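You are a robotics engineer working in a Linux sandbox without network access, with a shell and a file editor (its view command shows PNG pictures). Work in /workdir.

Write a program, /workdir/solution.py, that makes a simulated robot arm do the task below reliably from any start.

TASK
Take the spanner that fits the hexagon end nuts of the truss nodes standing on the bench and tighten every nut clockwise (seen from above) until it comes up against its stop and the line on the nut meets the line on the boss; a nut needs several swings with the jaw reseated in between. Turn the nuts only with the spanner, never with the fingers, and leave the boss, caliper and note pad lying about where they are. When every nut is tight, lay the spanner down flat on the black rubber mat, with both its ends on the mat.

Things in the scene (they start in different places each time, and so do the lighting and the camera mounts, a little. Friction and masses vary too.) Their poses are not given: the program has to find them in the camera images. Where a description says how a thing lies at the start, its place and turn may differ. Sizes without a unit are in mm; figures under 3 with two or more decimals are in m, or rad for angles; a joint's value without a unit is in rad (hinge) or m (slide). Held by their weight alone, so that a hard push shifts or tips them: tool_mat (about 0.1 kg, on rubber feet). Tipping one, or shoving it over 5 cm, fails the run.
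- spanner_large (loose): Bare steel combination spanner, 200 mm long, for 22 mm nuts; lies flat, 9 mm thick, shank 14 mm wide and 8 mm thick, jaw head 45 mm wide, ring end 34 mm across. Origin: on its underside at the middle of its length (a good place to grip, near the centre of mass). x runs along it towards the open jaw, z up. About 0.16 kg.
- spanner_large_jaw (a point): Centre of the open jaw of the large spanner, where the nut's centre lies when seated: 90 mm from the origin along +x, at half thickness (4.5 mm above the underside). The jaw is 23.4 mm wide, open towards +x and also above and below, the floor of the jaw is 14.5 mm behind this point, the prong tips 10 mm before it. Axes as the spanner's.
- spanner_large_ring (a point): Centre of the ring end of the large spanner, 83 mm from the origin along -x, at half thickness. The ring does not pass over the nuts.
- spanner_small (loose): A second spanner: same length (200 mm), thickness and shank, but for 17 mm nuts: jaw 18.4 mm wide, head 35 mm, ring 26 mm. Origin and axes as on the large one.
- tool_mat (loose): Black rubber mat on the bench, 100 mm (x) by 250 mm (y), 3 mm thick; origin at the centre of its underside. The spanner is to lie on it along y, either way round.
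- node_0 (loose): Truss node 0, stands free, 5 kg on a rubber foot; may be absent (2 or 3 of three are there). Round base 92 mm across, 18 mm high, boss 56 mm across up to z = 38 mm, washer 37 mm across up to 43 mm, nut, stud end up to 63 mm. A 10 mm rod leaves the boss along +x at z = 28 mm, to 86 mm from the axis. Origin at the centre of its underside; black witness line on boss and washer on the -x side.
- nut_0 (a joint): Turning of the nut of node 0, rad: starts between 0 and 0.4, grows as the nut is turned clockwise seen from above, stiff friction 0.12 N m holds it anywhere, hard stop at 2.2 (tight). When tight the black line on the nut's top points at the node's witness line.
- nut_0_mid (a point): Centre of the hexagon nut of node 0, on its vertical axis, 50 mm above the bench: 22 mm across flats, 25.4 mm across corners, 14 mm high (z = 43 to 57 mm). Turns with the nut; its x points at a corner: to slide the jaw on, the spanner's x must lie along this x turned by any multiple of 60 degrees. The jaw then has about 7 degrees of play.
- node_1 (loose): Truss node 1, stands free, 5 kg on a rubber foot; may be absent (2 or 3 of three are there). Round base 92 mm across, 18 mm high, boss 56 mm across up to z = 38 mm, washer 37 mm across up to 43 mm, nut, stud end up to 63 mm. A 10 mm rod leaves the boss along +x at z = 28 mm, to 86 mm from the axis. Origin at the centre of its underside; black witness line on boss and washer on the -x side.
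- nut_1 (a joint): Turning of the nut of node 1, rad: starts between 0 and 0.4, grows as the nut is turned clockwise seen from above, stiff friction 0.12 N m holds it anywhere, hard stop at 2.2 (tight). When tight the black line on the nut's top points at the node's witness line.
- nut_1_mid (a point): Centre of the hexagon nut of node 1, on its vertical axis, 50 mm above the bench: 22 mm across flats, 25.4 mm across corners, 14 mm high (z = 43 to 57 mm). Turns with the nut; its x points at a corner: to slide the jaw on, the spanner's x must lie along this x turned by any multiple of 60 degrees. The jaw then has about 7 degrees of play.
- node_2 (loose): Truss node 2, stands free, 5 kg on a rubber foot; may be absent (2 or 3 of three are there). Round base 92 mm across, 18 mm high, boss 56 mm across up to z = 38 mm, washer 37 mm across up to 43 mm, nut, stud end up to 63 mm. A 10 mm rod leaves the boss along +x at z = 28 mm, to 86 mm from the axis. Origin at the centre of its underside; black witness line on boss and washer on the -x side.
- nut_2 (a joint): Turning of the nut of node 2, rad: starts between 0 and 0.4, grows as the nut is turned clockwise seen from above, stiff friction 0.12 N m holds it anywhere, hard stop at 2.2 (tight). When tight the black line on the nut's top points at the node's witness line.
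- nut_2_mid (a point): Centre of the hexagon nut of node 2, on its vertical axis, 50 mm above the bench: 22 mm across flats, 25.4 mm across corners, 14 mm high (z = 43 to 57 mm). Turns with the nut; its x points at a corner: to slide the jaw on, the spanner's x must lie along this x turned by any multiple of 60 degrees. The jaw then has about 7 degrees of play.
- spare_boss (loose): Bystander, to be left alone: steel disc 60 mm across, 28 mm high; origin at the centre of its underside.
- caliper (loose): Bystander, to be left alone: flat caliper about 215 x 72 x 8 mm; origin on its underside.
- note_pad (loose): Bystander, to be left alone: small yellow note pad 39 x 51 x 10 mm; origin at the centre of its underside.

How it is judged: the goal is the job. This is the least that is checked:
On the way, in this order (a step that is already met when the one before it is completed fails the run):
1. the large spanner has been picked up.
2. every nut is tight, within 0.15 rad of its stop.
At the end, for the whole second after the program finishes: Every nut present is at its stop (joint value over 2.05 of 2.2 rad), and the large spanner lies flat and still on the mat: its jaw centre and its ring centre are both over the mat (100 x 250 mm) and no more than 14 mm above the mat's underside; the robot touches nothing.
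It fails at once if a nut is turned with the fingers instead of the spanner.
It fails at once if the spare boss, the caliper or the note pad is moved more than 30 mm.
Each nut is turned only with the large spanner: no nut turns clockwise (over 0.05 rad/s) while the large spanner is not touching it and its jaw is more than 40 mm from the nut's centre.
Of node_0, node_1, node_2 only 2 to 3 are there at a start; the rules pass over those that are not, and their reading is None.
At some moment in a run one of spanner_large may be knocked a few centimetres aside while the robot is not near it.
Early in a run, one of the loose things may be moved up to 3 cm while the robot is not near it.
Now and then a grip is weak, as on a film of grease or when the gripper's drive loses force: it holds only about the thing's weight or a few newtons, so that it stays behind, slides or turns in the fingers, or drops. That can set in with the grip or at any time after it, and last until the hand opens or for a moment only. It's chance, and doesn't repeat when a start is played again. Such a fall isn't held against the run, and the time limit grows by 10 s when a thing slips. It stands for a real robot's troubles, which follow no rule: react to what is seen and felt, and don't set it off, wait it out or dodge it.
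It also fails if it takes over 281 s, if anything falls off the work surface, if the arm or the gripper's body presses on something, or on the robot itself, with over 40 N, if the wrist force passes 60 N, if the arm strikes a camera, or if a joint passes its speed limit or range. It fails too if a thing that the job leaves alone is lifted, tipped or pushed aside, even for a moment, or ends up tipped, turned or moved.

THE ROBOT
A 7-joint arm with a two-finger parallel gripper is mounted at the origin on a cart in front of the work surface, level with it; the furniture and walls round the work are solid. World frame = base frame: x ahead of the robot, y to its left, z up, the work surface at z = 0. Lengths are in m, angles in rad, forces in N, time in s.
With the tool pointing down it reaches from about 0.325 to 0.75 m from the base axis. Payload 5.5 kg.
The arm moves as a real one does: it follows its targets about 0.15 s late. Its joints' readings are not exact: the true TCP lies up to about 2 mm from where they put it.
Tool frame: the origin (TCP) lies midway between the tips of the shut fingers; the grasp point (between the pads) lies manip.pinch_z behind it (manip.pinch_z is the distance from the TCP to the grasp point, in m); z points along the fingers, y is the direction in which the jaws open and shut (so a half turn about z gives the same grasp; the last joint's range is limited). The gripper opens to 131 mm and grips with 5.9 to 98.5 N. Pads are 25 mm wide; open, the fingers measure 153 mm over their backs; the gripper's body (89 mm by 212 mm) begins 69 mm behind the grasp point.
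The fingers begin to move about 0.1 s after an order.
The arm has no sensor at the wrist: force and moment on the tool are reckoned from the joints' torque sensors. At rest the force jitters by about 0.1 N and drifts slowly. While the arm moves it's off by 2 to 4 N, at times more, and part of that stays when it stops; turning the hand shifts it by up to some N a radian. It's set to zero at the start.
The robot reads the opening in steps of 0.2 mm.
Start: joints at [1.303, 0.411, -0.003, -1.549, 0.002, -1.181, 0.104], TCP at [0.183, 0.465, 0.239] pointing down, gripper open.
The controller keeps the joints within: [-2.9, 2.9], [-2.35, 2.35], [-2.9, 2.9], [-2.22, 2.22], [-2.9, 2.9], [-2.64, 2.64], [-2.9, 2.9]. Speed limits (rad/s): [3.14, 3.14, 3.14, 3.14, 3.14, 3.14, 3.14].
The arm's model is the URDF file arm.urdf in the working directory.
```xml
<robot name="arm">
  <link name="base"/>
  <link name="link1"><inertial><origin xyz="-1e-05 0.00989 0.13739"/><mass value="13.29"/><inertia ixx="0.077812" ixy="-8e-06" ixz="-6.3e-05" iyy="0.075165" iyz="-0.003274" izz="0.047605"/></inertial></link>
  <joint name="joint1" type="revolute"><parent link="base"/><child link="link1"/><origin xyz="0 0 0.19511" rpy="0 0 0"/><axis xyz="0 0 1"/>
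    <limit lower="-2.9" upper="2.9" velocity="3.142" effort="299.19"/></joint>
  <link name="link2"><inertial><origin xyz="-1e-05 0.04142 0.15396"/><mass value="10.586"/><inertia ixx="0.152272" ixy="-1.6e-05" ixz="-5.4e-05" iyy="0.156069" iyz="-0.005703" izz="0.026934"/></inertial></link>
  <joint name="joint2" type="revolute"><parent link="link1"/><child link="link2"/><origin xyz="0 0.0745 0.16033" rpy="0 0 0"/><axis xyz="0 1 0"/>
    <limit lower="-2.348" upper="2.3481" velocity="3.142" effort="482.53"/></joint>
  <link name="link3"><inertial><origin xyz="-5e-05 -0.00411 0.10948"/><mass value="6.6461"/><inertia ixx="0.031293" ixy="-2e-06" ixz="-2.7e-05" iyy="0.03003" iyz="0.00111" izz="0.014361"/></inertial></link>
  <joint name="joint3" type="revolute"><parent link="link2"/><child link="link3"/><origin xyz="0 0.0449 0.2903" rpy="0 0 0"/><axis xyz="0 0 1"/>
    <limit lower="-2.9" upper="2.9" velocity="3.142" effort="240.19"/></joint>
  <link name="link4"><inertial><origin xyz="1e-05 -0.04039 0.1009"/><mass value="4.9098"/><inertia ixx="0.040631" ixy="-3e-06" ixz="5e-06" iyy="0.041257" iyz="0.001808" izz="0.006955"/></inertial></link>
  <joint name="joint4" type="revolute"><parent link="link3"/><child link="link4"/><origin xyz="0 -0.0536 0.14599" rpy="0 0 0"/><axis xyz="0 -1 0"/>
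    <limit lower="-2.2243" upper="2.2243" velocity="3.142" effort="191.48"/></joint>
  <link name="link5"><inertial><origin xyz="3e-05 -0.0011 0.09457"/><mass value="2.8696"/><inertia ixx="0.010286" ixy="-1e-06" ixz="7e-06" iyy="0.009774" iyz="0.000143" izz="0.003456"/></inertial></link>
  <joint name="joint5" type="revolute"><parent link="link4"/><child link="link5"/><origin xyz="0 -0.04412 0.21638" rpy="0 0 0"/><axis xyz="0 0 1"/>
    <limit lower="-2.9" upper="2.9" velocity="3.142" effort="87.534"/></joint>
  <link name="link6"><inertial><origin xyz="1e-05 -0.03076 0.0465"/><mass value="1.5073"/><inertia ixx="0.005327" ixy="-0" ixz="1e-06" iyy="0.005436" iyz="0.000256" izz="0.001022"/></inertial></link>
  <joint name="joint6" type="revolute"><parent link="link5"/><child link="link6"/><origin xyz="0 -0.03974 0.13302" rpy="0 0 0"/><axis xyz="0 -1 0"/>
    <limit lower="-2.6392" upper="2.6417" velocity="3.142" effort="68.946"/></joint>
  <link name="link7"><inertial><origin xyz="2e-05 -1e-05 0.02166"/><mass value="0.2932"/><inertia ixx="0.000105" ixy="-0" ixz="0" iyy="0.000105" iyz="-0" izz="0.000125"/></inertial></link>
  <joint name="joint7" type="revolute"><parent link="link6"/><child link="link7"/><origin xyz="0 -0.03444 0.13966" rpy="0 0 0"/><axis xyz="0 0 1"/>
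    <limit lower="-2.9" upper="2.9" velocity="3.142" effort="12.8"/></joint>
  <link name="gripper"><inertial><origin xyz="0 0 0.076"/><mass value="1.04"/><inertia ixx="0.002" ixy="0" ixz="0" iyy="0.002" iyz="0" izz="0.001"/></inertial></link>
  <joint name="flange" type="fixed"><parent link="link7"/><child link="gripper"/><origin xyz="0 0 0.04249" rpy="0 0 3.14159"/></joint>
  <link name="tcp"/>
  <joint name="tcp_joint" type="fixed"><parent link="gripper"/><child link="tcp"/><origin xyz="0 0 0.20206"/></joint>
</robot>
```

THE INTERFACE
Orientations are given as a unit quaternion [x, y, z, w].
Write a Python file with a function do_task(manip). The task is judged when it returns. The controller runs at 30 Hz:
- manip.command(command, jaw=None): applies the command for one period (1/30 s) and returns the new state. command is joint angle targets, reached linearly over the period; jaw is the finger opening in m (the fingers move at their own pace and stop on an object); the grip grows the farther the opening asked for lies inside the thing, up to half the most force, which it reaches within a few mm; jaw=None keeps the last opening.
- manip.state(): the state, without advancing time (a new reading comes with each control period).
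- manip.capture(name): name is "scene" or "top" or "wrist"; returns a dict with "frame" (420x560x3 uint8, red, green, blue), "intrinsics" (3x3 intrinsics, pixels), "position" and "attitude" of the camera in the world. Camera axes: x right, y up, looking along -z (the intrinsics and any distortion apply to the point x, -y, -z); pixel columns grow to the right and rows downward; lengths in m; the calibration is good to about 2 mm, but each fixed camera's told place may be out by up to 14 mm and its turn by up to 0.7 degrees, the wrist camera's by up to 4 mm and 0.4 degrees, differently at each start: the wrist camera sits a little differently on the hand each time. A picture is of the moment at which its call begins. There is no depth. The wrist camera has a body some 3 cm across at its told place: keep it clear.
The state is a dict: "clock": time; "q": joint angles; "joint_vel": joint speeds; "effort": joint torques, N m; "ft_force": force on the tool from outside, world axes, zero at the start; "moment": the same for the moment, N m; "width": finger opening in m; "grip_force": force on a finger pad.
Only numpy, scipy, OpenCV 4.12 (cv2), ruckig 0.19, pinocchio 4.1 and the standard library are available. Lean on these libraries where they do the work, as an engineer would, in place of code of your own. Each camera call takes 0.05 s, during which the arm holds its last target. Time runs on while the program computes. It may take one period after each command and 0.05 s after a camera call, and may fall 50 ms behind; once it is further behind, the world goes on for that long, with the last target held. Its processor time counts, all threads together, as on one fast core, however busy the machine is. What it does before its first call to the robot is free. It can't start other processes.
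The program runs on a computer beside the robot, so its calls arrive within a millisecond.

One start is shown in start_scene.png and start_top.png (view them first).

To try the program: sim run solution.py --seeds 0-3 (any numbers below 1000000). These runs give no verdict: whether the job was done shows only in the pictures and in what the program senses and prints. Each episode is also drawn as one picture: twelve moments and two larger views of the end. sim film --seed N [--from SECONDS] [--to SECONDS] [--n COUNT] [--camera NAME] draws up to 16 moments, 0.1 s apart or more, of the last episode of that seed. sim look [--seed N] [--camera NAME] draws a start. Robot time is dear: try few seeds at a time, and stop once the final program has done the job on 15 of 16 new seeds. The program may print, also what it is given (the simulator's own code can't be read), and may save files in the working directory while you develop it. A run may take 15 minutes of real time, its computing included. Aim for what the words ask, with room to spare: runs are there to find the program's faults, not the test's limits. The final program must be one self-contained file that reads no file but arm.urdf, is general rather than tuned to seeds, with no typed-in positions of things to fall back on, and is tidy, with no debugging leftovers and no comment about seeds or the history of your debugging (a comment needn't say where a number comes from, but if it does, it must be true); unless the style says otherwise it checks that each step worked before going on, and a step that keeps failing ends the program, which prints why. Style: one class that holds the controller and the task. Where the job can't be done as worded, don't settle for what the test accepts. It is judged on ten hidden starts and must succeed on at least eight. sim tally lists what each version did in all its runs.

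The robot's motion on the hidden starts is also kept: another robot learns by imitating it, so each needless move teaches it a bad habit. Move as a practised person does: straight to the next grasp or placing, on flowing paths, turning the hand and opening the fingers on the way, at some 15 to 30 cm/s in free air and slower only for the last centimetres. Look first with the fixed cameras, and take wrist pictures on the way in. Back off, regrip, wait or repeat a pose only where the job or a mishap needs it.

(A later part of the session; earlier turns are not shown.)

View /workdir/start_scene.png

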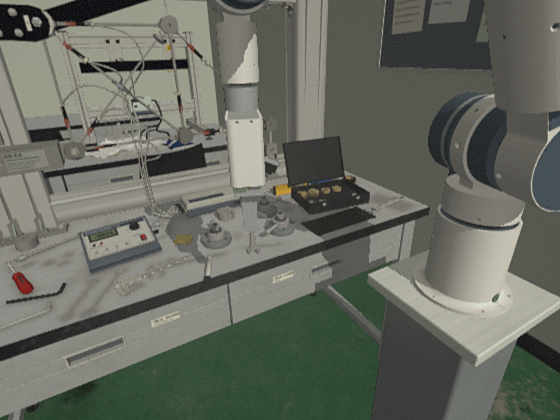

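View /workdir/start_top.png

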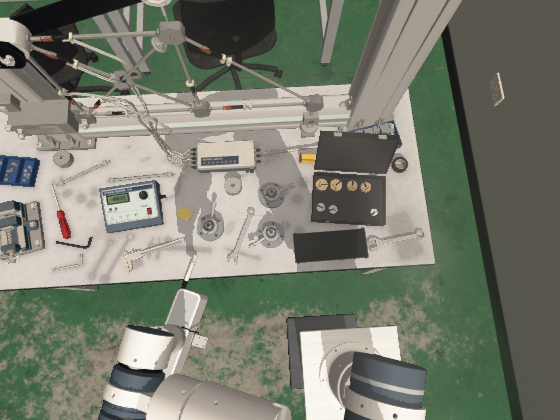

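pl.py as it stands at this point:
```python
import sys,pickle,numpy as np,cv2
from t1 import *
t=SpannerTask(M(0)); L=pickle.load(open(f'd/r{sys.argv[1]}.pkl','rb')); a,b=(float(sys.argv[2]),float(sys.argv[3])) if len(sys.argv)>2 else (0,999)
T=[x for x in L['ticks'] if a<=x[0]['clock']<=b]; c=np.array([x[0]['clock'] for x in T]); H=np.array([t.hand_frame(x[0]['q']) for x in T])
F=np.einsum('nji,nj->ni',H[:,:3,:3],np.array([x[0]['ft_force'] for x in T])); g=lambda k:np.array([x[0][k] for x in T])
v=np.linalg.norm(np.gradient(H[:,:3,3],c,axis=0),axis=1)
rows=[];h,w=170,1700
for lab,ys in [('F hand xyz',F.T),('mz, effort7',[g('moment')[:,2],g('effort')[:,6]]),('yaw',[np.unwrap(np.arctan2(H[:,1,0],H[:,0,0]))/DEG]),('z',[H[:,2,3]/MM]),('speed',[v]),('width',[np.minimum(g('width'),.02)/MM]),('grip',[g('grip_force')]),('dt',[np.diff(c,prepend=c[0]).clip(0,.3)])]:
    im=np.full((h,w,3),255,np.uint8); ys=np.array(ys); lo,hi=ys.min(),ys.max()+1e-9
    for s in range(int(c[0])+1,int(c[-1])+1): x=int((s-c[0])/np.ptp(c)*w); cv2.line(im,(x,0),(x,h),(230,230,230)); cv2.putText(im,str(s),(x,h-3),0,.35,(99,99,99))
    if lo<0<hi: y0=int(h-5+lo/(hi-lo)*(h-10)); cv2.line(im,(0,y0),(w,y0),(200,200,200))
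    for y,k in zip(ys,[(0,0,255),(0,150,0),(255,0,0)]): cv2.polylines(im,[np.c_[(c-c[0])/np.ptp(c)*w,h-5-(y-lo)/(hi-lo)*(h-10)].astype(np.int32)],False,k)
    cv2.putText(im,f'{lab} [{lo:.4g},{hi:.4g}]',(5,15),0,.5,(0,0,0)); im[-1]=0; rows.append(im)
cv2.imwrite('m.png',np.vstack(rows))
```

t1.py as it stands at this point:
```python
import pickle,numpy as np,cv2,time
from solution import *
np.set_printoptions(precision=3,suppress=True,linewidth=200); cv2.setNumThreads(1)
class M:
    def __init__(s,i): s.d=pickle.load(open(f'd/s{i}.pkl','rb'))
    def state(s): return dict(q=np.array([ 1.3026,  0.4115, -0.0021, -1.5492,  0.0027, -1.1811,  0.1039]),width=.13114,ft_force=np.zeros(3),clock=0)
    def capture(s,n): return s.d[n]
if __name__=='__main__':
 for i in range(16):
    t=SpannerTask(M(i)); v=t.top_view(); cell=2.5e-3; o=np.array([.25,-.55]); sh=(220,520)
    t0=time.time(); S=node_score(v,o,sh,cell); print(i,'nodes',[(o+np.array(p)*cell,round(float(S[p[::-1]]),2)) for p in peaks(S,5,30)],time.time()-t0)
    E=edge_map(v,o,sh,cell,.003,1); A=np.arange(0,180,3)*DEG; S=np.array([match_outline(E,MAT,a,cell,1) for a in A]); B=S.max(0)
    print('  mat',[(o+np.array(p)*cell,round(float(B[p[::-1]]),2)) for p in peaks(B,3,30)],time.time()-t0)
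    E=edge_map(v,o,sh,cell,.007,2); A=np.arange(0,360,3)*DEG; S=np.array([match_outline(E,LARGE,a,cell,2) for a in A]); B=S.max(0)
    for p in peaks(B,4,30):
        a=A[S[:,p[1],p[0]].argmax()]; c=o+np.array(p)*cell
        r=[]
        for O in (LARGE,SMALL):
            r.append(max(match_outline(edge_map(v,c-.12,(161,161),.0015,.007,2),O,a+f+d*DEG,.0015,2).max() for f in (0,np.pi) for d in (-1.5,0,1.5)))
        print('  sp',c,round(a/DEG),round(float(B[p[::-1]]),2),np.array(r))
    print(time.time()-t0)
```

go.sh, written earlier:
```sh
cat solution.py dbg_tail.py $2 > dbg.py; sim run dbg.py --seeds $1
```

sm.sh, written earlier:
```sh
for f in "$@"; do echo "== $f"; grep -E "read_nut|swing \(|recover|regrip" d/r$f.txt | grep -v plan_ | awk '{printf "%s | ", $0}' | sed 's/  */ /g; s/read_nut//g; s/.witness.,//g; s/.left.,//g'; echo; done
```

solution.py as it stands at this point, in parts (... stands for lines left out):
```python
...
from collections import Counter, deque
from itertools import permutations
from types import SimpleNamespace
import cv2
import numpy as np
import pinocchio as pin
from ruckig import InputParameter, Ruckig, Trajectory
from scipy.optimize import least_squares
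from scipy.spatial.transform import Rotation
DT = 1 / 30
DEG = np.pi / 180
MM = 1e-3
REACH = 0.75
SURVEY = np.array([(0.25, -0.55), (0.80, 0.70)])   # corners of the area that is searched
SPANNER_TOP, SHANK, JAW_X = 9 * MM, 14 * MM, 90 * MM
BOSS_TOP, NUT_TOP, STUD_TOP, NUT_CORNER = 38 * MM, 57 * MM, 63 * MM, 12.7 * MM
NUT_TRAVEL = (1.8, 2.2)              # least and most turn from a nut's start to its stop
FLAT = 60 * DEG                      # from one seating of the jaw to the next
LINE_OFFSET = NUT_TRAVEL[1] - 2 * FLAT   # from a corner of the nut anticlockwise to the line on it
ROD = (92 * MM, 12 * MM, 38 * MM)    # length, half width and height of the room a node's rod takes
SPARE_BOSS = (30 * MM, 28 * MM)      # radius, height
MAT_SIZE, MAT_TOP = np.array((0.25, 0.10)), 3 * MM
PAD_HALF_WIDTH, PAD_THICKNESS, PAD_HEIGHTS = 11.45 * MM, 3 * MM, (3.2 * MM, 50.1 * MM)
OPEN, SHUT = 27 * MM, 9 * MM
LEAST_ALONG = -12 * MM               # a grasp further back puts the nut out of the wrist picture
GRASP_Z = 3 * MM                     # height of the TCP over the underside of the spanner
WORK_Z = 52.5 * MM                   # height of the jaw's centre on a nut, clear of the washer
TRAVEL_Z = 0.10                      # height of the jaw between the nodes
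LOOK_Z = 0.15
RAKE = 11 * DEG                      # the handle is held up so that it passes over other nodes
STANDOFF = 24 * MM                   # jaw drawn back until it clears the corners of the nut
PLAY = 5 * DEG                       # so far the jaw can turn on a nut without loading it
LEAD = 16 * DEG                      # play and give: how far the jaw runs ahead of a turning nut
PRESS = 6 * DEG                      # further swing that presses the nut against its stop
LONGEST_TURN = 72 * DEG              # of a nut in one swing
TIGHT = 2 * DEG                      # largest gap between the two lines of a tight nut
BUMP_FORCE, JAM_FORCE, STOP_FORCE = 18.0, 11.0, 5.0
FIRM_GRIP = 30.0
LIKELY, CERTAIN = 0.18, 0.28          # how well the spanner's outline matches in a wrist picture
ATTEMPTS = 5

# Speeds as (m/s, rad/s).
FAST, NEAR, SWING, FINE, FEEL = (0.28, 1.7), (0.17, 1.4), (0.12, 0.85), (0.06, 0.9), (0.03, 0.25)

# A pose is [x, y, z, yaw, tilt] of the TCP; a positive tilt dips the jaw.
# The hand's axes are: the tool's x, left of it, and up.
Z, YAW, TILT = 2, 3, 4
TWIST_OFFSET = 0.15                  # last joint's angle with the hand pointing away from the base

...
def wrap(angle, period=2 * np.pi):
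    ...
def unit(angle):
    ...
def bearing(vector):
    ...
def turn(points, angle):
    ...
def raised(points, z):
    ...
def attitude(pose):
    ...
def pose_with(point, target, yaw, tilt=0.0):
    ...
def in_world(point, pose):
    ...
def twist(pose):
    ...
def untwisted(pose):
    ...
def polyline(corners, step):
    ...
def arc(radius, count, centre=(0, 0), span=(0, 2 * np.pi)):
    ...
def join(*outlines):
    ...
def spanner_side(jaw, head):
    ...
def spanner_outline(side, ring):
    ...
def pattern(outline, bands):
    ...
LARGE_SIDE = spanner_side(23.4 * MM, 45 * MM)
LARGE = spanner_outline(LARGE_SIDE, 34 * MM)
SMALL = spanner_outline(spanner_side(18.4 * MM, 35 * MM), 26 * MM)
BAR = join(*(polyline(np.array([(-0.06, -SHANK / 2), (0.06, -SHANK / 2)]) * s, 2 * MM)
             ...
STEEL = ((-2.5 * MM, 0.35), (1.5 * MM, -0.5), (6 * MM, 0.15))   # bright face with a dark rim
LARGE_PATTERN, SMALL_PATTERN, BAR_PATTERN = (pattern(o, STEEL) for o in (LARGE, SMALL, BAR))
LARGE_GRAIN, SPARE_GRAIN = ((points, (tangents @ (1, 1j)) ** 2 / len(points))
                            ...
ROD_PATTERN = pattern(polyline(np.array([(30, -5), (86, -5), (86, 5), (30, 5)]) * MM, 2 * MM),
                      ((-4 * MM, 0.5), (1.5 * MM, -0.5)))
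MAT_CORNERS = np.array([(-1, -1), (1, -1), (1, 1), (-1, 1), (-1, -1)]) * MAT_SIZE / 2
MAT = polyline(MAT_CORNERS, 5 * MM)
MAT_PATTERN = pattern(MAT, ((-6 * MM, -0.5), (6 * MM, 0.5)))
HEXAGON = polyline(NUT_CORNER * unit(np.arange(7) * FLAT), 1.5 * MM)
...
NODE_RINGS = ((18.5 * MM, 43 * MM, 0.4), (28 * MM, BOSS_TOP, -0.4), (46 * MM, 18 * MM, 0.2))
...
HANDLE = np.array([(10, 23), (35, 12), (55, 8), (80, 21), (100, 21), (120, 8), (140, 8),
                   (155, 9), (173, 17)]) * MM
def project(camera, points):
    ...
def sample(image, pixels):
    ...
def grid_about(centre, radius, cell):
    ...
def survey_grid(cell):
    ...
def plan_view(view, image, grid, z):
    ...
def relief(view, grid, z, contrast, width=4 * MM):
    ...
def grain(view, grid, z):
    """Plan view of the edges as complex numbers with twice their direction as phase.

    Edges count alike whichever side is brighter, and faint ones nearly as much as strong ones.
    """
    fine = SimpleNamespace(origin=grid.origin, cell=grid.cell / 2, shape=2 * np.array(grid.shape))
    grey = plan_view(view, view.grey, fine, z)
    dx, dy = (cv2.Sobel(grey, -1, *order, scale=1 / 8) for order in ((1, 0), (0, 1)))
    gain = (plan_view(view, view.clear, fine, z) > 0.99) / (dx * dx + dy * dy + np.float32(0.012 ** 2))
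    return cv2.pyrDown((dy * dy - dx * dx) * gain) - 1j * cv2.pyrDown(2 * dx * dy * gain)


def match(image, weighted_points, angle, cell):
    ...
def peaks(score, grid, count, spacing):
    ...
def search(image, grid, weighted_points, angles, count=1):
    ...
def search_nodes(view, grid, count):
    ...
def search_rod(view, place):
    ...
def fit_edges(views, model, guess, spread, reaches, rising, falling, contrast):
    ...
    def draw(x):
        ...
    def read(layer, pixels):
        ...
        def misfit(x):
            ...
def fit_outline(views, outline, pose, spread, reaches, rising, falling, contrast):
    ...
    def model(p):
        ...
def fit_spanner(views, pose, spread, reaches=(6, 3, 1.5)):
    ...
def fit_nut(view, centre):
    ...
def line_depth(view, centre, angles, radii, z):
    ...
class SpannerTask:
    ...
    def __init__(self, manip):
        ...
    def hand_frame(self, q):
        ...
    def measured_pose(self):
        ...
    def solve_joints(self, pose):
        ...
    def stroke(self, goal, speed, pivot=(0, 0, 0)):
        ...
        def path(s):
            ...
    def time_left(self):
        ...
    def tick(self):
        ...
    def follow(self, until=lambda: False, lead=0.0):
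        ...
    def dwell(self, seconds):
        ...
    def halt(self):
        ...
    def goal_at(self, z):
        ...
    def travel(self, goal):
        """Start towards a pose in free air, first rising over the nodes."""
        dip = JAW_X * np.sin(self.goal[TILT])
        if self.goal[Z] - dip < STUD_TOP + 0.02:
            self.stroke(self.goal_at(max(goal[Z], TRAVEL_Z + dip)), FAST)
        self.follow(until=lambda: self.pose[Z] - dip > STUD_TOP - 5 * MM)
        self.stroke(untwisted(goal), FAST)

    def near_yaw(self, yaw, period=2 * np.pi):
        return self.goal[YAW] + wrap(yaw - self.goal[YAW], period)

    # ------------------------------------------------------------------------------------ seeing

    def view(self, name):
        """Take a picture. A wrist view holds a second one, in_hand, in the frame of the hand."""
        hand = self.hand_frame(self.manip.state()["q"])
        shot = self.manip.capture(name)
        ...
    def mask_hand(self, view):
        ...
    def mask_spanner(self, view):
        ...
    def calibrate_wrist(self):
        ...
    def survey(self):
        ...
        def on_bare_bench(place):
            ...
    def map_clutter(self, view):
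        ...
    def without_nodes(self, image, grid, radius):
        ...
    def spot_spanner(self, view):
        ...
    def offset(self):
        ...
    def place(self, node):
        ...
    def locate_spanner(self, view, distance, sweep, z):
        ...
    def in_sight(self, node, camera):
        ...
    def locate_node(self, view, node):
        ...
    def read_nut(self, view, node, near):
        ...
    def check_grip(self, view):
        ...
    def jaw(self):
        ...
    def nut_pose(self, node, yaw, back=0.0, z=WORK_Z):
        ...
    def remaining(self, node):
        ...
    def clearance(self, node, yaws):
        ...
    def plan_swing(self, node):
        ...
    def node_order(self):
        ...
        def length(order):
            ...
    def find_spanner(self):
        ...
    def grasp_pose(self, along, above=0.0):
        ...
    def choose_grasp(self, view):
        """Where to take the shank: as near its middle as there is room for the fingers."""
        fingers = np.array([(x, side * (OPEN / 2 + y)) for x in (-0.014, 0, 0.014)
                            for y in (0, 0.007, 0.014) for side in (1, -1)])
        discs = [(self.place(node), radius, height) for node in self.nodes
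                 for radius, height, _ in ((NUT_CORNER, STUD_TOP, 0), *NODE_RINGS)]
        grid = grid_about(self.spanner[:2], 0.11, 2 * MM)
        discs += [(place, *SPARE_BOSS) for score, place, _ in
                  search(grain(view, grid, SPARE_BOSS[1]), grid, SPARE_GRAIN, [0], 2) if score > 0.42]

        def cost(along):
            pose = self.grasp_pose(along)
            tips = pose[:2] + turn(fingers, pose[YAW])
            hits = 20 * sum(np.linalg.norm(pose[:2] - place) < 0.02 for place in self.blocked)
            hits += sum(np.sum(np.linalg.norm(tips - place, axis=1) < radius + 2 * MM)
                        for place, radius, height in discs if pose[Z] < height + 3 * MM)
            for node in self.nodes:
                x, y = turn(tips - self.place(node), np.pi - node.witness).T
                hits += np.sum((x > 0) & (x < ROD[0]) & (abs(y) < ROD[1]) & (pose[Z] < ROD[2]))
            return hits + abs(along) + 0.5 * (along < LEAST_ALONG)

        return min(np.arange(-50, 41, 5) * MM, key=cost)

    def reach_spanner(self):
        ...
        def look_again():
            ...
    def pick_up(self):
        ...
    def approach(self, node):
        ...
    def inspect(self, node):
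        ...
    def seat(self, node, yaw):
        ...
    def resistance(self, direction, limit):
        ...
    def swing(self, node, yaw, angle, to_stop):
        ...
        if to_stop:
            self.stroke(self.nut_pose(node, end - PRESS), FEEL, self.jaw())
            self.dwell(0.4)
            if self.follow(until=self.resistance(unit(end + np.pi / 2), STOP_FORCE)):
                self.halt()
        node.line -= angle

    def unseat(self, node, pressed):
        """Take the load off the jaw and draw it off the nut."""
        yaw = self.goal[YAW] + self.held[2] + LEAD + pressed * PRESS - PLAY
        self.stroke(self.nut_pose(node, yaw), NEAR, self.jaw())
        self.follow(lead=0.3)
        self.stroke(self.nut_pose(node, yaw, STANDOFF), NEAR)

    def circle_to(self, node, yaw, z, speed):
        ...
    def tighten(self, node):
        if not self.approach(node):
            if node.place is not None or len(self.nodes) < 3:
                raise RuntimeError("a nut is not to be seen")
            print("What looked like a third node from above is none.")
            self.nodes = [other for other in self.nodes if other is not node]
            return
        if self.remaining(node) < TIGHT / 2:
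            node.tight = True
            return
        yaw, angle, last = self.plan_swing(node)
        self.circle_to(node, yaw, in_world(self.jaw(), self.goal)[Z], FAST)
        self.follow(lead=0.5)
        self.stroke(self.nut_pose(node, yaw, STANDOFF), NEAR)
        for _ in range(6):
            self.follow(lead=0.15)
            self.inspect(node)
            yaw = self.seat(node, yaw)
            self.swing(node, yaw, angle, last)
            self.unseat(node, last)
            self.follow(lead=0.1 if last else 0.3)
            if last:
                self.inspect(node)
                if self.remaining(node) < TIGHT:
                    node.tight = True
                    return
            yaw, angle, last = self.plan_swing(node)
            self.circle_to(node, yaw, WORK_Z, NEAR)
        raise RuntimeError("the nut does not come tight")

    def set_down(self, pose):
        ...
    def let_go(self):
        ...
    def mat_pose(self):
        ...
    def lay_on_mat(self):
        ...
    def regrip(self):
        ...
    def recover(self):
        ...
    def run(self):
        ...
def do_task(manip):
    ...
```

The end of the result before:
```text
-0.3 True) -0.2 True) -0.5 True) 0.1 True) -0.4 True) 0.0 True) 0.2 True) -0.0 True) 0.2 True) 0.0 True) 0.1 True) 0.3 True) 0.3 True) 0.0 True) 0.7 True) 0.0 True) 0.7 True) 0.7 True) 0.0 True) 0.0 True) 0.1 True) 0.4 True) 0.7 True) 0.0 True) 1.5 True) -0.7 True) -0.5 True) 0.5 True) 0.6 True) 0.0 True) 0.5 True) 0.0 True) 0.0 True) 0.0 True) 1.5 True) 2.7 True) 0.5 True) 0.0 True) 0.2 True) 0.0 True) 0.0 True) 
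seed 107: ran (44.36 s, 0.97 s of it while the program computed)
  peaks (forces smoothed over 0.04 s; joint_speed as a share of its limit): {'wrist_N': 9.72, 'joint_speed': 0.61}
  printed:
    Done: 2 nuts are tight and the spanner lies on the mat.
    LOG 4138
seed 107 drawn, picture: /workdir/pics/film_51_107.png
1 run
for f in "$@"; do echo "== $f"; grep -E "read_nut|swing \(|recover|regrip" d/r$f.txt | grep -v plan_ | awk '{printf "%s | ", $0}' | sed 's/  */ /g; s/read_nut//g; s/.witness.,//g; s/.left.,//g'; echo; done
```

```bash
cd /workdir && sh sm.sh 4138; grep -E "plan_swing|fit_spanner" d/r4138.txt; python pl.py 4138
```

View /workdir/m.png

```text
== 4138
 3.06  (0,  114.4,  -96.9, True) | 3.09  (1,  112.7,  6.1, True) | 6.88  (0,  114.1,  -96.7, True) | 7.54  (0,  113.8,  -96.7, True) | 10.12 swing (False, 'lead', 16.1) | 12.12  (0,  63.6,  -98.7, True) | 16.04 swing (True, 'lead', 22.1) | 17.11  (0,  6.0,  -96.8, True) | 17.76  (0,  5.9,  -96.8, True) | 19.98 swing (True, 'lead', 22.1) | 21.04  (0,  0.1,  -96.9, True) | 22.77  (1,  113.0,  6.3, True) | 23.44  (1,  113.0,  6.4, True) | 26.02 swing (False, 'lead', 16.1) | 28.02  (1,  90.7,  6.5, True) | 32.77 swing (True, 'lead', 22.1) | 33.84  (1,  8.2,  6.4, True) | 35.26  (1,  8.3,  6.6, True) | 37.51 swing (True, 'lead', 22.1) | 38.58  (1,  0.0,  6.6, True) | 
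  3.02     fit_spanner (array([492.93, 226.71, 135.28,   9.44,   0.  ]), 0.86)
  4.22     fit_spanner (array([492.75, 226.58, 134.81,  10.1 ,   0.  ]), 0.75)
  5.11     fit_spanner (array([-35.27,   0.2 ,  -0.03,   7.72,   0.  ]), 0.65)
  5.11    plan_swing (array([71.47, 60.  ]), False, 'room', 117)
  6.76     fit_spanner (array([-35.41,  -0.07,   0.1 ,   7.72,   0.18]), 0.65)
  6.88    plan_swing (array([71.35, 60.  ]), False, 'room', 117)
  7.62     fit_spanner (array([-35.42,  -0.19,   0.18,   7.72,   0.27]), 0.66)
 10.89    plan_swing (array([71.11, 53.84]), True, 'room', 117)
 12.21     fit_spanner (array([-35.16,   0.04,   0.07,   7.72,   1.16]), 0.65)
 17.19     fit_spanner (array([-35.18,  -0.03,   0.06,   7.72,   1.39]), 0.65)
 17.19    plan_swing (array([23.1 ,  5.98]), True, 'room', 145)
 17.84     fit_spanner (array([-35.18,  -0.08,   0.11,   7.72,   1.36]), 0.66)
 21.12     fit_spanner (array([-35.2 ,  -0.08,   0.1 ,   7.72,   1.31]), 0.65)
 21.12    plan_swing (array([52.67, 60.  ]), False, 'room', 10)
 22.66     fit_spanner (array([-35.16,  -0.08,   0.11,   7.72,   1.55]), 0.65)
 22.77    plan_swing (array([53.28, 60.  ]), False, 'room', 9)
 23.52     fit_spanner (array([-35.17,   0.08,   0.02,   7.72,   1.48]), 0.65)
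 26.79    plan_swing (array([53.36, 53.01]), True, 'room', 9)
 28.11     fit_spanner (array([-35.1 ,  -0.07,   0.08,   7.72,   1.9 ]), 0.66)
 33.92     fit_spanner (array([-34.94,  -0.07,   0.05,   7.72,   2.66]), 0.64)
 33.92    plan_swing (array([8.57, 8.23]), True, 'room', 75)
 35.34     fit_spanner (array([-34.99,  -0.31,   0.24,   7.72,   2.72]), 0.66)
 38.66     fit_spanner (array([-35.02,  -0.25,   0.18,   7.72,   2.71]), 0.67)
 43.06     fit_spanner (array([431.27,  31.14, -90.61,  16.9 ,   0.  ]), 0.94)
```

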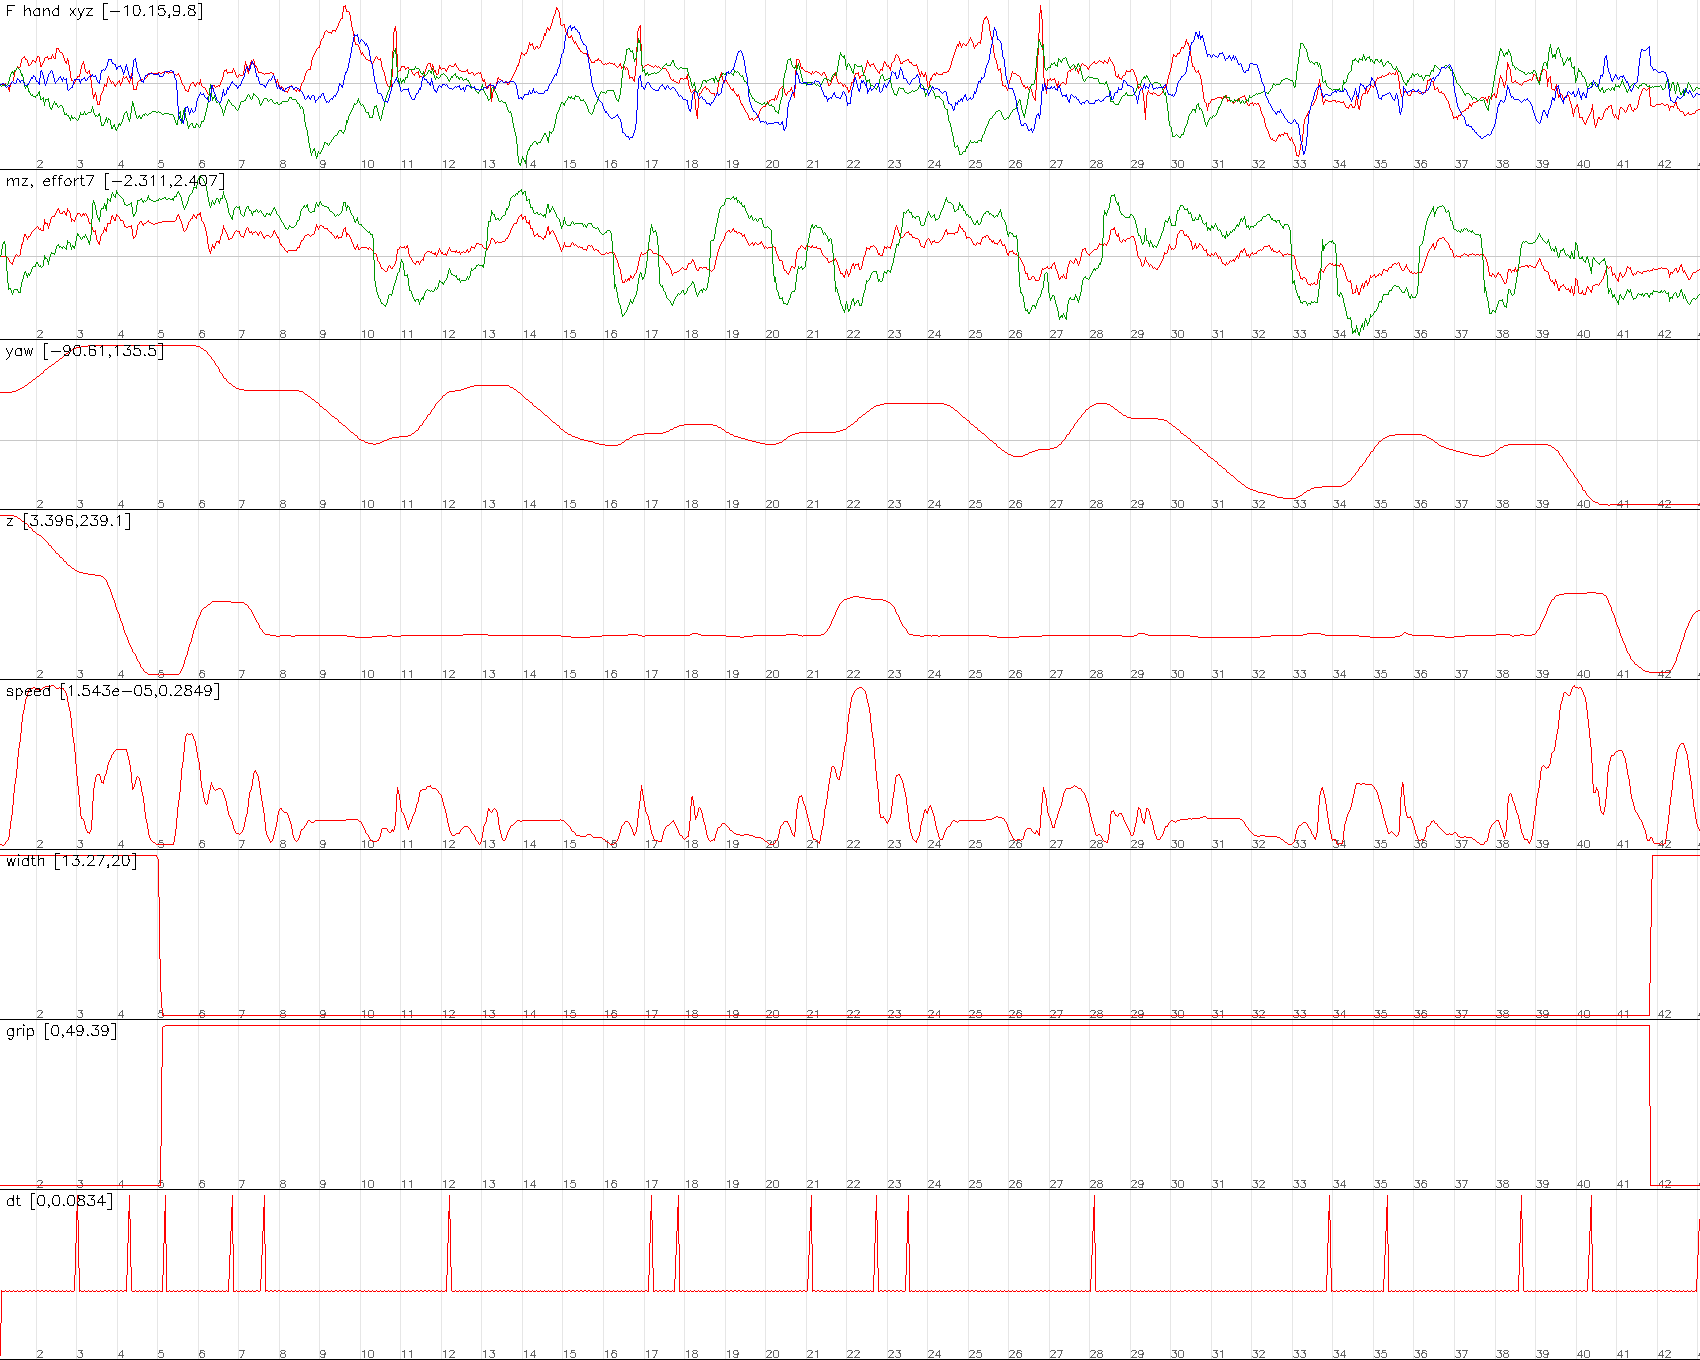

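```bash
cd /workdir && cat > pq.py <<'E'
import sys,pickle,numpy as np
from t1 import *
np.set_printoptions(precision=2,suppress=True,linewidth=200,floatmode='fixed',sign=' ')
t=SpannerTask(M(0)); L=pickle.load(open(f'd/r{sys.argv[1]}.pkl','rb')); a,b=float(sys.argv[2]),float(sys.argv[3])
c=np.array([x[0]['clock'] for x in L['ticks']]); Q=np.array([x[2] for x in L['ticks']])
t.held=[p[3] for p in L['pics'] if p[1]['clock']<a+1 and p[3] is not None][-1]; J=t.jaw()
q0=None
for st,pose,q in [x for x in L['ticks'] if a<=x[0]['clock']<=b][::4]:
    if q0 is None: q0=q
    d=np.array([np.interp(st['clock']-0.14,c,Q[:,k]) for k in range(7)]); H=t.hand_frame(st['q'])
    print(f"{st['clock']:.2f} yaw {bearing(H[:2,0])/DEG:5.0f} z {(H[:3,:3]@J+H[:3,3])[2]/MM:.1f}",(d-q0)[:6]/DEG,(st['q']-d)[:6]/DEG)
E
python pq.py 4138 23.5 26.4; echo; python pq.py 3442 39.5 42;  echo; grep -E "seat|plan_sw|fit_nut" d/r5078.txt
```

```text
23.52 yaw    53 z 56.1 [ 0.00 -0.21  0.00  0.10  0.01 -0.31] [ 0.01  0.00  0.05  0.07  0.02 -0.18]
23.66 yaw    53 z 53.3 [ 0.00 -0.00  0.00  0.00  0.00 -0.01] [ 0.00 -0.01  0.04  0.06 -0.00 -0.08]
23.79 yaw    53 z 52.3 [ 0.05  0.10  0.00  0.13 -0.01 -0.02] [-0.04 -0.01  0.04 -0.04  0.00 -0.02]
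23.93 yaw    53 z 52.0 [ 0.28  0.73  0.00  1.50  0.06 -0.78] [-0.24 -0.01  0.03 -0.13 -0.07  0.09]
24.06 yaw    53 z 51.8 [ 0.58  1.57  0.00  3.34  0.15 -1.80] [-0.15  0.01  0.06 -0.12 -0.14  0.04]
24.19 yaw    53 z 51.9 [ 0.84  2.33  0.00  5.00  0.23 -2.71] [-0.06 -0.03  0.05 -0.20 -0.21  0.18]
24.32 yaw    53 z 51.9 [ 0.91  2.55  0.00  5.48  0.26 -2.98] [-0.03 -0.01  0.05 -0.11 -0.08  0.09]
24.46 yaw    51 z 52.5 [ 0.87  2.58  0.00  5.60  0.51 -3.16] [-0.00 -0.02  0.04 -0.01  0.02 -0.03]
24.59 yaw    47 z 52.8 [ 0.75  2.67  0.00  5.96  1.37 -3.72] [ 0.10 -0.02  0.03  0.01 -0.07  0.06]
24.73 yaw    41 z 53.1 [ 0.58  2.76  0.00  6.42  2.59 -4.37] [ 0.20 -0.02  0.01  0.01 -0.24  0.17]
24.86 yaw    35 z 53.2 [ 0.40  2.82  0.00  6.83  3.85 -4.89] [ 0.20 -0.03 -0.00  0.02 -0.28  0.19]
24.99 yaw    28 z 53.2 [ 0.22  2.86  0.00  7.17  5.11 -5.26] [ 0.19 -0.03 -0.00  0.02 -0.30  0.19]
25.12 yaw    22 z 53.2 [ 0.03  2.86  0.00  7.45  6.37 -5.46] [ 0.19 -0.02 -0.01  0.02 -0.31  0.18]
25.26 yaw    15 z 52.9 [-0.16  2.84  0.00  7.65  7.61 -5.51] [ 0.18  0.00 -0.01  0.02 -0.33  0.16]
25.39 yaw     9 z 52.5 [-0.35  2.78  0.00  7.79  8.83 -5.40] [ 0.18  0.05 -0.01  0.05 -0.34  0.07]
25.52 yaw     2 z 51.8 [-0.54  2.69  0.00  7.85 10.01 -5.12] [ 0.19  0.13 -0.01  0.09 -0.33 -0.08]
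25.66 yaw    -4 z 50.7 [-0.71  2.57  0.00  7.84 11.14 -4.69] [ 0.21  0.24 -0.01  0.10 -0.29 -0.17]
25.79 yaw   -11 z 49.3 [-0.88  2.43  0.00  7.75 12.22 -4.11] [ 0.24  0.38  0.01  0.16 -0.24 -0.24]
25.93 yaw   -17 z 49.4 [-1.03  2.27  0.00  7.61 13.19 -3.41] [ 0.25  0.43  0.01  0.28 -0.23 -0.34]
26.06 yaw   -21 z 49.4 [-1.13  2.14  0.00  7.47 13.82 -2.85] [ 0.24  0.45  0.01  0.34 -0.26 -0.38]
26.19 yaw   -22 z 49.7 [-1.15  2.11  0.00  7.44 13.97 -2.70] [ 0.20  0.37  0.02  0.22 -0.15 -0.24]
26.32 yaw   -22 z 50.7 [-1.14  2.13  0.00  7.46 13.87 -2.81] [ 0.12  0.19  0.02  0.08 -0.00 -0.12]

39.50 yaw    24 z 56.3 [ 0.00 -0.20  0.00  0.11 -0.01 -0.31] [ 0.01 -0.00 -0.01  0.08 -0.02 -0.20]
39.63 yaw    24 z 53.6 [ 0.00 -0.00  0.00  0.00 -0.00 -0.01] [ 0.01 -0.02 -0.02  0.06 -0.03 -0.09]
39.77 yaw    24 z 52.9 [-0.03  0.07  0.00  0.04 -0.05  0.01] [ 0.05 -0.02 -0.02  0.03  0.02 -0.04]
39.90 yaw    24 z 51.7 [-0.19  0.65  0.00  1.28 -0.14 -0.67] [ 0.19  0.01 -0.01 -0.11  0.03  0.06]
40.03 yaw    24 z 51.9 [-0.41  1.67  0.00  3.47 -0.21 -1.85] [ 0.13  0.01 -0.02 -0.10 -0.01  0.03]
40.17 yaw    24 z 51.7 [-0.62  2.69  0.00  5.65 -0.27 -3.02] [ 0.05 -0.02 -0.01 -0.18  0.01  0.17]
40.30 yaw    24 z 51.6 [-0.71  3.14  0.00  6.62 -0.29 -3.54] [ 0.01 -0.01 -0.01 -0.20  0.02  0.15]
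40.43 yaw    23 z 52.6 [-0.70  3.17  0.00  6.70 -0.14 -3.55] [ 0.01 -0.01 -0.01 -0.04 -0.13  0.04]
40.57 yaw    19 z 53.1 [-0.62  3.21  0.00  6.95  0.58 -3.49] [-0.04 -0.04  0.01 -0.00 -0.15 -0.02]
40.70 yaw    13 z 52.9 [-0.50  3.31  0.00  7.43  1.81 -3.30] [-0.14 -0.03  0.04 -0.01 -0.15 -0.22]
40.83 yaw     6 z 52.9 [-0.38  3.46  0.00  8.01  3.08 -2.94] [-0.18 -0.04  0.04 -0.02 -0.18 -0.23]
40.97 yaw    -2 z 52.9 [-0.27  3.64  0.00  8.65  4.24 -2.45] [-0.17 -0.04  0.04 -0.03 -0.18 -0.24]
41.10 yaw   -10 z 52.9 [-0.18  3.85  0.00  9.32  5.25 -1.82] [-0.17 -0.04  0.04 -0.03 -0.18 -0.25]
41.23 yaw   -17 z 52.9 [-0.11  4.08  0.00 10.01  6.11 -1.08] [-0.16 -0.04  0.04 -0.03 -0.17 -0.26]
41.37 yaw   -25 z 52.9 [-0.05  4.35  0.00 10.73  6.81 -0.23] [-0.16 -0.04  0.04 -0.03 -0.16 -0.27]
41.50 yaw   -32 z 52.9 [-0.02  4.63  0.00 11.44  7.31  0.70] [-0.16 -0.05  0.04 -0.04 -0.16 -0.29]
41.63 yaw   -38 z 52.8 [-0.00  4.86  0.00 12.00  7.58  1.49] [-0.16 -0.05  0.05 -0.07 -0.15 -0.35]
41.77 yaw   -41 z 52.8 [  0.00   4.96   0.00  12.23   7.66   1.83] [-0.16 -0.04  0.04 -0.04 -0.13 -0.33]
41.90 yaw   -41 z 52.8 [  0.00   4.96   0.00  12.24   7.66   1.85] [-0.16 -0.03  0.04 -0.02 -0.12 -0.28]

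  6.10    plan_swing (array([-9.46, 50.  ]), False, 'room', 23)
  8.67     fit_nut (array([576.49, 194.63]), -15.6, 0.96)
  8.67    plan_swing (array([-15.57,  40.  ]), False, 'room', 25)
  9.40     fit_nut (array([576.34, 194.32]), -15.8, 0.98)
  9.48 seat
 11.42 unseat
 12.02    plan_swing (array([ 4.25, 68.61]), True, 'room', 24)
 14.34     fit_nut (array([613.96, 312.73]), -0.9, 1.0)
 14.38     fit_nut (array([514.35, 429.46]), -23.8, 0.0)
 24.62    plan_swing (array([40.54, 50.  ]), False, 'room', 125)
 27.16     fit_nut (array([514.42, 430.42]), -25.4, 1.0)
 27.16    plan_swing (array([94.65, 60.  ]), False, 'room', 37)
 28.52     fit_nut (array([513.62, 429.9 ]), -25.4, 0.98)
 28.61 seat
 30.91 unseat
 31.51    plan_swing (array([94.64, 50.41]), True, 'room', 38)
 32.77     fit_nut (array([513.65, 429.95]), -24.2, 0.94)
 32.86 seat
 35.83 unseat
 36.62     fit_nut (array([514.37, 430.08]), -15.6, 0.98)
 36.71    plan_swing (array([59.13, 60.  ]), False, 'room', 4)
 38.26     fit_nut (array([612.14, 312.76]), -0.8, 0.97)
 38.26    plan_swing (array([59.19, 60.  ]), False, 'room', 4)
 38.92     fit_nut (array([612.  , 312.76]), -0.6, 0.98)
 39.01 seat
 41.34 unseat
 41.94    plan_swing (array([59.36, 60.59]), True, 'room', 4)
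 43.21     fit_nut (array([612.02, 312.74]), 0.4, 0.98)
 43.29 seat
 46.46 unseat
 47.26     fit_nut (array([612.68, 312.34]), -1.0, 0.98)
 47.34    plan_swing (array([ 4.25, 68.61]), True, 'room', 24)
 48.73     fit_nut (array([576.4 , 194.25]), 4.5, 1.0)
 48.73    plan_swing (array([ 4.54, 68.9 ]), True, 'room', 24)
 49.39     fit_nut (array([576.19, 194.59]), 4.1, 0.98)
 49.48 seat
 52.67 unseat
 53.48     fit_nut (array([576.04, 193.55]), -4.1, 0.98)
```

```bash
cd /workdir && python - <<'E'
s=open('solution.py').read()
s=s.replace("(0.12, 0.85), (0.06, 0.9)","(0.12, 1.0), (0.06, 0.9)")
s=s.replace("def unseat(self, node, pressed):","def unseat(self, node):").replace("LEAD + pressed * PRESS - PLAY","LEAD / 2")
s=s.replace('''NEAR, self.jaw())
        self.follow(lead=0.3)
        self.stroke(self.nut_pose(node, yaw, STANDOFF), NEAR)''','''NEAR, self.jaw())
        self.follow(lead=0.4)
        self.stroke(self.nut_pose(node, yaw, STANDOFF), NEAR)''')
s=s.replace("self.unseat(node, last)","self.unseat(node)")
s=s.replace("PLAY = 5 * DEG                       # so far the jaw can turn on a nut without loading it\n","")
s=s.replace('''            self.follow(lead=0.15)
            self.inspect(node)
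            yaw = self.seat(node, yaw)''','''            self.follow(lead=0.15)
            expected = node.line
            self.inspect(node)
            if abs(wrap(node.line - expected)) > FLAT / 5:     # the jaw slipped over the corners
                yaw, angle, last = self.plan_swing(node)
                self.circle_to(node, yaw, WORK_Z, NEAR)
                self.follow(lead=0.2)
            yaw = self.seat(node, yaw)''')
# line lengths
s=s.replace('''    gain = (plan_view(view, view.clear, fine, z) > 0.99) / (dx * dx + dy * dy + np.float32(0.012 ** 2))
''','''    clear = plan_view(view, view.clear, fine, z) > 0.99
    gain = clear / (dx * dx + dy * dy + np.float32(0.012 ** 2))
''')
s=s.replace("LIKELY, CERTAIN = 0.18, 0.28          #","LIKELY, CERTAIN = 0.18, 0.28         #")
open('solution.py','w').write(s)
E
awk 'length>100{print FILENAME":"FNR": "length": "$0}' solution.py
python - <<'E'
import ast,re
s=open('/workdir/solution.py').read(); t=ast.parse(s)
names=set()
for n in ast.walk(t):
    if isinstance(n,ast.FunctionDef): names.add(n.name)
    if isinstance(n,ast.Name) and isinstance(n.ctx,ast.Store): names.add(n.id)
    if isinstance(n,ast.Attribute) and isinstance(n.ctx,ast.Store): names.add(n.attr)
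    if isinstance(n,ast.alias): names.add(n.asname or n.name)
print([n for n in names if len(re.findall(r'\b'+n+r'\b',s))<2])
E
```

```text
solution.py:355: 101:     left, middle, right = (project(view.camera, raised(points.reshape(-1, 2), z)).reshape(line.shape)
solution.py:357: 101:     depth = np.minimum(sample(view.grey, left), sample(view.grey, right)) - sample(view.grey, middle)
solution.py:455: 104:         if self.strokes and np.linalg.norm(force) > max(BUMP_FORCE, np.linalg.norm(self.forces[0]) + 8):
solution.py:514: 102:         view = SimpleNamespace(colour=shot["frame"], light=light, grey=grey, clear=np.ones_like(grey),
solution.py:562: 102:         error, share = fit_edges([pads], lambda p: (in_camera - p[:3]) @ pin.exp3(p[3:]), np.zeros(6),
solution.py:617: 101:         """The large spanner in a top view: of all bars, the one most like it, not like the small."""
solution.py:628: 102:             large, small = (search(image, near, p, angles)[0] for p in (LARGE_PATTERN, SMALL_PATTERN))
solution.py:724: 101:         room = cv2.remap(self.clutter, np.float32((discs - self.offset() - grid.origin) / grid.cell),
solution.py:797: 104:             pose, match = max((pose, match), self.locate_spanner(view, *limits), key=lambda fit: fit[1])
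solution.py:821: 107:         return untwisted(pose_with((0, 0, SPANNER_TOP - GRASP_Z), np.r_[place, height + above], yaw, tilt))
solution.py:831: 102:                   search(grain(view, grid, SPARE_BOSS[1]), grid, SPARE_GRAIN, [0], 2) if score > 0.42]
solution.py:851: 106:             self.spanner, share = fit_spanner(views if self.dropped else views[-1:], self.spanner, spread)
solution.py:1031: 103:         return untwisted(pose_with(np.r_[self.held[:2], 0], target, self.near_yaw(self.mat[2], np.pi)))
solution.py:1105: 101:                     print(f"Done: {len(self.nodes)} nuts are tight and the spanner lies on the mat.")
['max_jerk', 'target_position', 'do_task', 'max_velocity', 'max_acceleration', '__init__']
```

```bash
cd /workdir && python - <<'E'
s=open('solution.py').read()
def r(a,b):
    global s
    assert s.count(a)==1,a
    s=s.replace(a,b)
r('''    left, middle, right = (project(view.camera, raised(points.reshape(-1, 2), z)).reshape(line.shape)
                           for points in (line + across, line, line - across))
    depth = np.minimum(sample(view.grey, left), sample(view.grey, right)) - sample(view.grey, middle)
    return np.median(depth * (sample(view.clear, middle) > 0.99), axis=1)''',
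'''    pixels = [project(view.camera, raised(points.reshape(-1, 2), z)).reshape(line.shape)
              for points in (line + across, line, line - across)]
    left, middle, right = (sample(view.grey, part) for part in pixels)
    seen = sample(view.clear, pixels[1]) > 0.99
    return np.median((np.minimum(left, right) - middle) * seen, axis=1)''')
r('''        if self.strokes and np.linalg.norm(force) > max(BUMP_FORCE, np.linalg.norm(self.forces[0]) + 8):''',
'''        bump = max(BUMP_FORCE, np.linalg.norm(self.forces[0]) + 8)
        if self.strokes and np.linalg.norm(force) > bump:''')
r('''        view = SimpleNamespace(colour=shot["frame"], light=light, grey=grey, clear=np.ones_like(grey),
                               intrinsics=shot["intrinsics"], pose=pose, hand=hand,
''','''        view = SimpleNamespace(colour=shot["frame"], light=light, grey=grey, pose=pose, hand=hand,
                               clear=np.ones_like(grey), intrinsics=shot["intrinsics"],
''')
r('''@ pin.exp3(p[3:]), np.zeros(6),
                                 [2.5 * MM] * 3 + [0.2 * DEG] * 3, (14, 8, 4, 2), 0, 1, 0.2)''','''@ pin.exp3(p[3:]),
                                 np.zeros(6), [2.5 * MM] * 3 + [0.2 * DEG] * 3, (14, 8, 4, 2),
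                                 0, 1, 0.2)''')
r('of all bars, the one most like it, not like the small.','the bar most like it and least like the small one.')
r('''(search(image, near, p, angles)[0] for p in (LARGE_PATTERN, SMALL_PATTERN))''','''(search(image, near, p, angles)[0]
                            for p in (LARGE_PATTERN, SMALL_PATTERN))''')
r('''        room = cv2.remap(self.clutter, np.float32((discs - self.offset() - grid.origin) / grid.cell),
                         None, cv2.INTER_LINEAR, borderMode=cv2.BORDER_REPLICATE) - radii''','''        cells = np.float32((discs - self.offset() - grid.origin) / grid.cell)
        room = cv2.remap(self.clutter, cells, None, cv2.INTER_LINEAR,
                         borderMode=cv2.BORDER_REPLICATE) - radii''')
r('''self.locate_spanner(view, *limits), key=lambda fit: fit[1])''','''self.locate_spanner(view, *limits),
                              key=lambda fit: fit[1])''')
r('''        return untwisted(pose_with((0, 0, SPANNER_TOP - GRASP_Z), np.r_[place, height + above], yaw, tilt))''',
'''        target = np.r_[place, height + above]
        return untwisted(pose_with((0, 0, SPANNER_TOP - GRASP_Z), target, yaw, tilt))''')
r('''        discs += [(place, *SPARE_BOSS) for score, place, _ in
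                  search(grain(view, grid, SPARE_BOSS[1]), grid, SPARE_GRAIN, [0], 2) if score > 0.42]''',
'''        spares = search(grain(view, grid, SPARE_BOSS[1]), grid, SPARE_GRAIN, [0], 2)
        discs += [(place, *SPARE_BOSS) for score, place, _ in spares if score > 0.42]''')
r('''views[-1:], self.spanner, spread)''','''views[-1:],
                                              self.spanner, spread)''')
r('''        return untwisted(pose_with(np.r_[self.held[:2], 0], target, self.near_yaw(self.mat[2], np.pi)))''',
'''        yaw = self.goal[YAW] + wrap(self.mat[2] - self.goal[YAW], np.pi)
        return untwisted(pose_with(np.r_[self.held[:2], 0], target, yaw))''')
r('''    def near_yaw(self, yaw, period=2 * np.pi):
        return self.goal[YAW] + wrap(yaw - self.goal[YAW], period)

''','')
r('nuts are tight and the spanner lies on the mat.','nuts are tight, the spanner lies on the mat.')
assert 'near_yaw' not in s
open('solution.py','w').write(s)
E
awk 'length>100{print FNR": "length}' solution.py
cat > x4.py <<'E'
_sv=SpannerTask.survey
def _s(self):
    _sv(self); g=np.random.default_rng(int(abs(self.spanner[0])*1e6))
    self.spanner=self.spanner+np.r_[0.045*unit(g.uniform(0,7)),g.choice([-1,1])*0.3,0,0]
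    n=self.nodes[g.integers(len(self.nodes))]; n.top=n.top+0.03*unit(g.uniform(0,7))
    self.mat=self.mat+np.r_[0.03*unit(g.uniform(0,7)),0.15]
SpannerTask.survey=_s
E
sh go.sh 107; sh sm.sh 4138; sh go.sh 111-112 x4.py
```

```text
seed 107: ran (46.19 s, 0.99 s of it while the program computed)
  peaks (forces smoothed over 0.04 s; joint_speed as a share of its limit): {'wrist_N': 12.64, 'joint_speed': 0.61}
  printed:
    Done: 2 nuts are tight, the spanner lies on the mat.
    LOG 4138
seed 107 drawn, picture: /workdir/pics/film_52_107.png
1 run
== 4138
 3.08  (0,  114.5,  -96.9, True) | 3.11  (1,  112.5,  6.1, True) | 6.89  (0,  113.9,  -96.8, True) | 7.56  (0,  114.0,  -96.7, True) | 9.94 swing (False, 'lead', 16.0) | 11.81  (0,  64.0,  -98.7, True) | 15.56 swing (True, 'lead', 22.1) | 16.36  (0,  5.2,  -96.9, True) | 17.14  (0,  5.3,  -96.8, True) | 19.12 swing (True, 'lead', 18.4) | 19.93  (0,  0.0,  -96.9, True) | 21.69  (1,  113.0,  6.3, True) | 22.36  (1,  113.0,  6.4, True) | 24.74 swing (False, 'lead', 16.1) | 26.61  (1,  87.1,  6.5, True) | 29.32 swing (False, 'lead', 16.1) | 31.19  (1,  55.9,  6.6, True) | 34.81 swing (True, 'lead', 22.1) | 35.61  (1,  56.0,  6.6, True) | 36.23  (1,  56.1,  6.6, True) | 39.31 swing (True, 'lead', 22.2) | 40.11  (1,  0.0,  6.3, True) | 
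seed 111: ran (34.96 s, 1.09 s of it while the program computed)
  peaks (forces smoothed over 0.04 s; joint_speed as a share of its limit): {'wrist_N': 9.6, 'joint_speed': 0.43}
  printed:
    Done: 2 nuts are tight, the spanner lies on the mat.
    LOG 5772
seed 112: ran (34.7 s, 1.02 s of it while the program computed)
  peaks (forces smoothed over 0.04 s; joint_speed as a share of its limit): {'wrist_N': 11.14, 'joint_speed': 0.43}
  printed:
    Done: 2 nuts are tight, the spanner lies on the mat.
    LOG 9628
seed 111 drawn, picture: /workdir/pics/film_54_111.png
seed 112 drawn, picture: /workdir/pics/film_54_112.png
2 run
```

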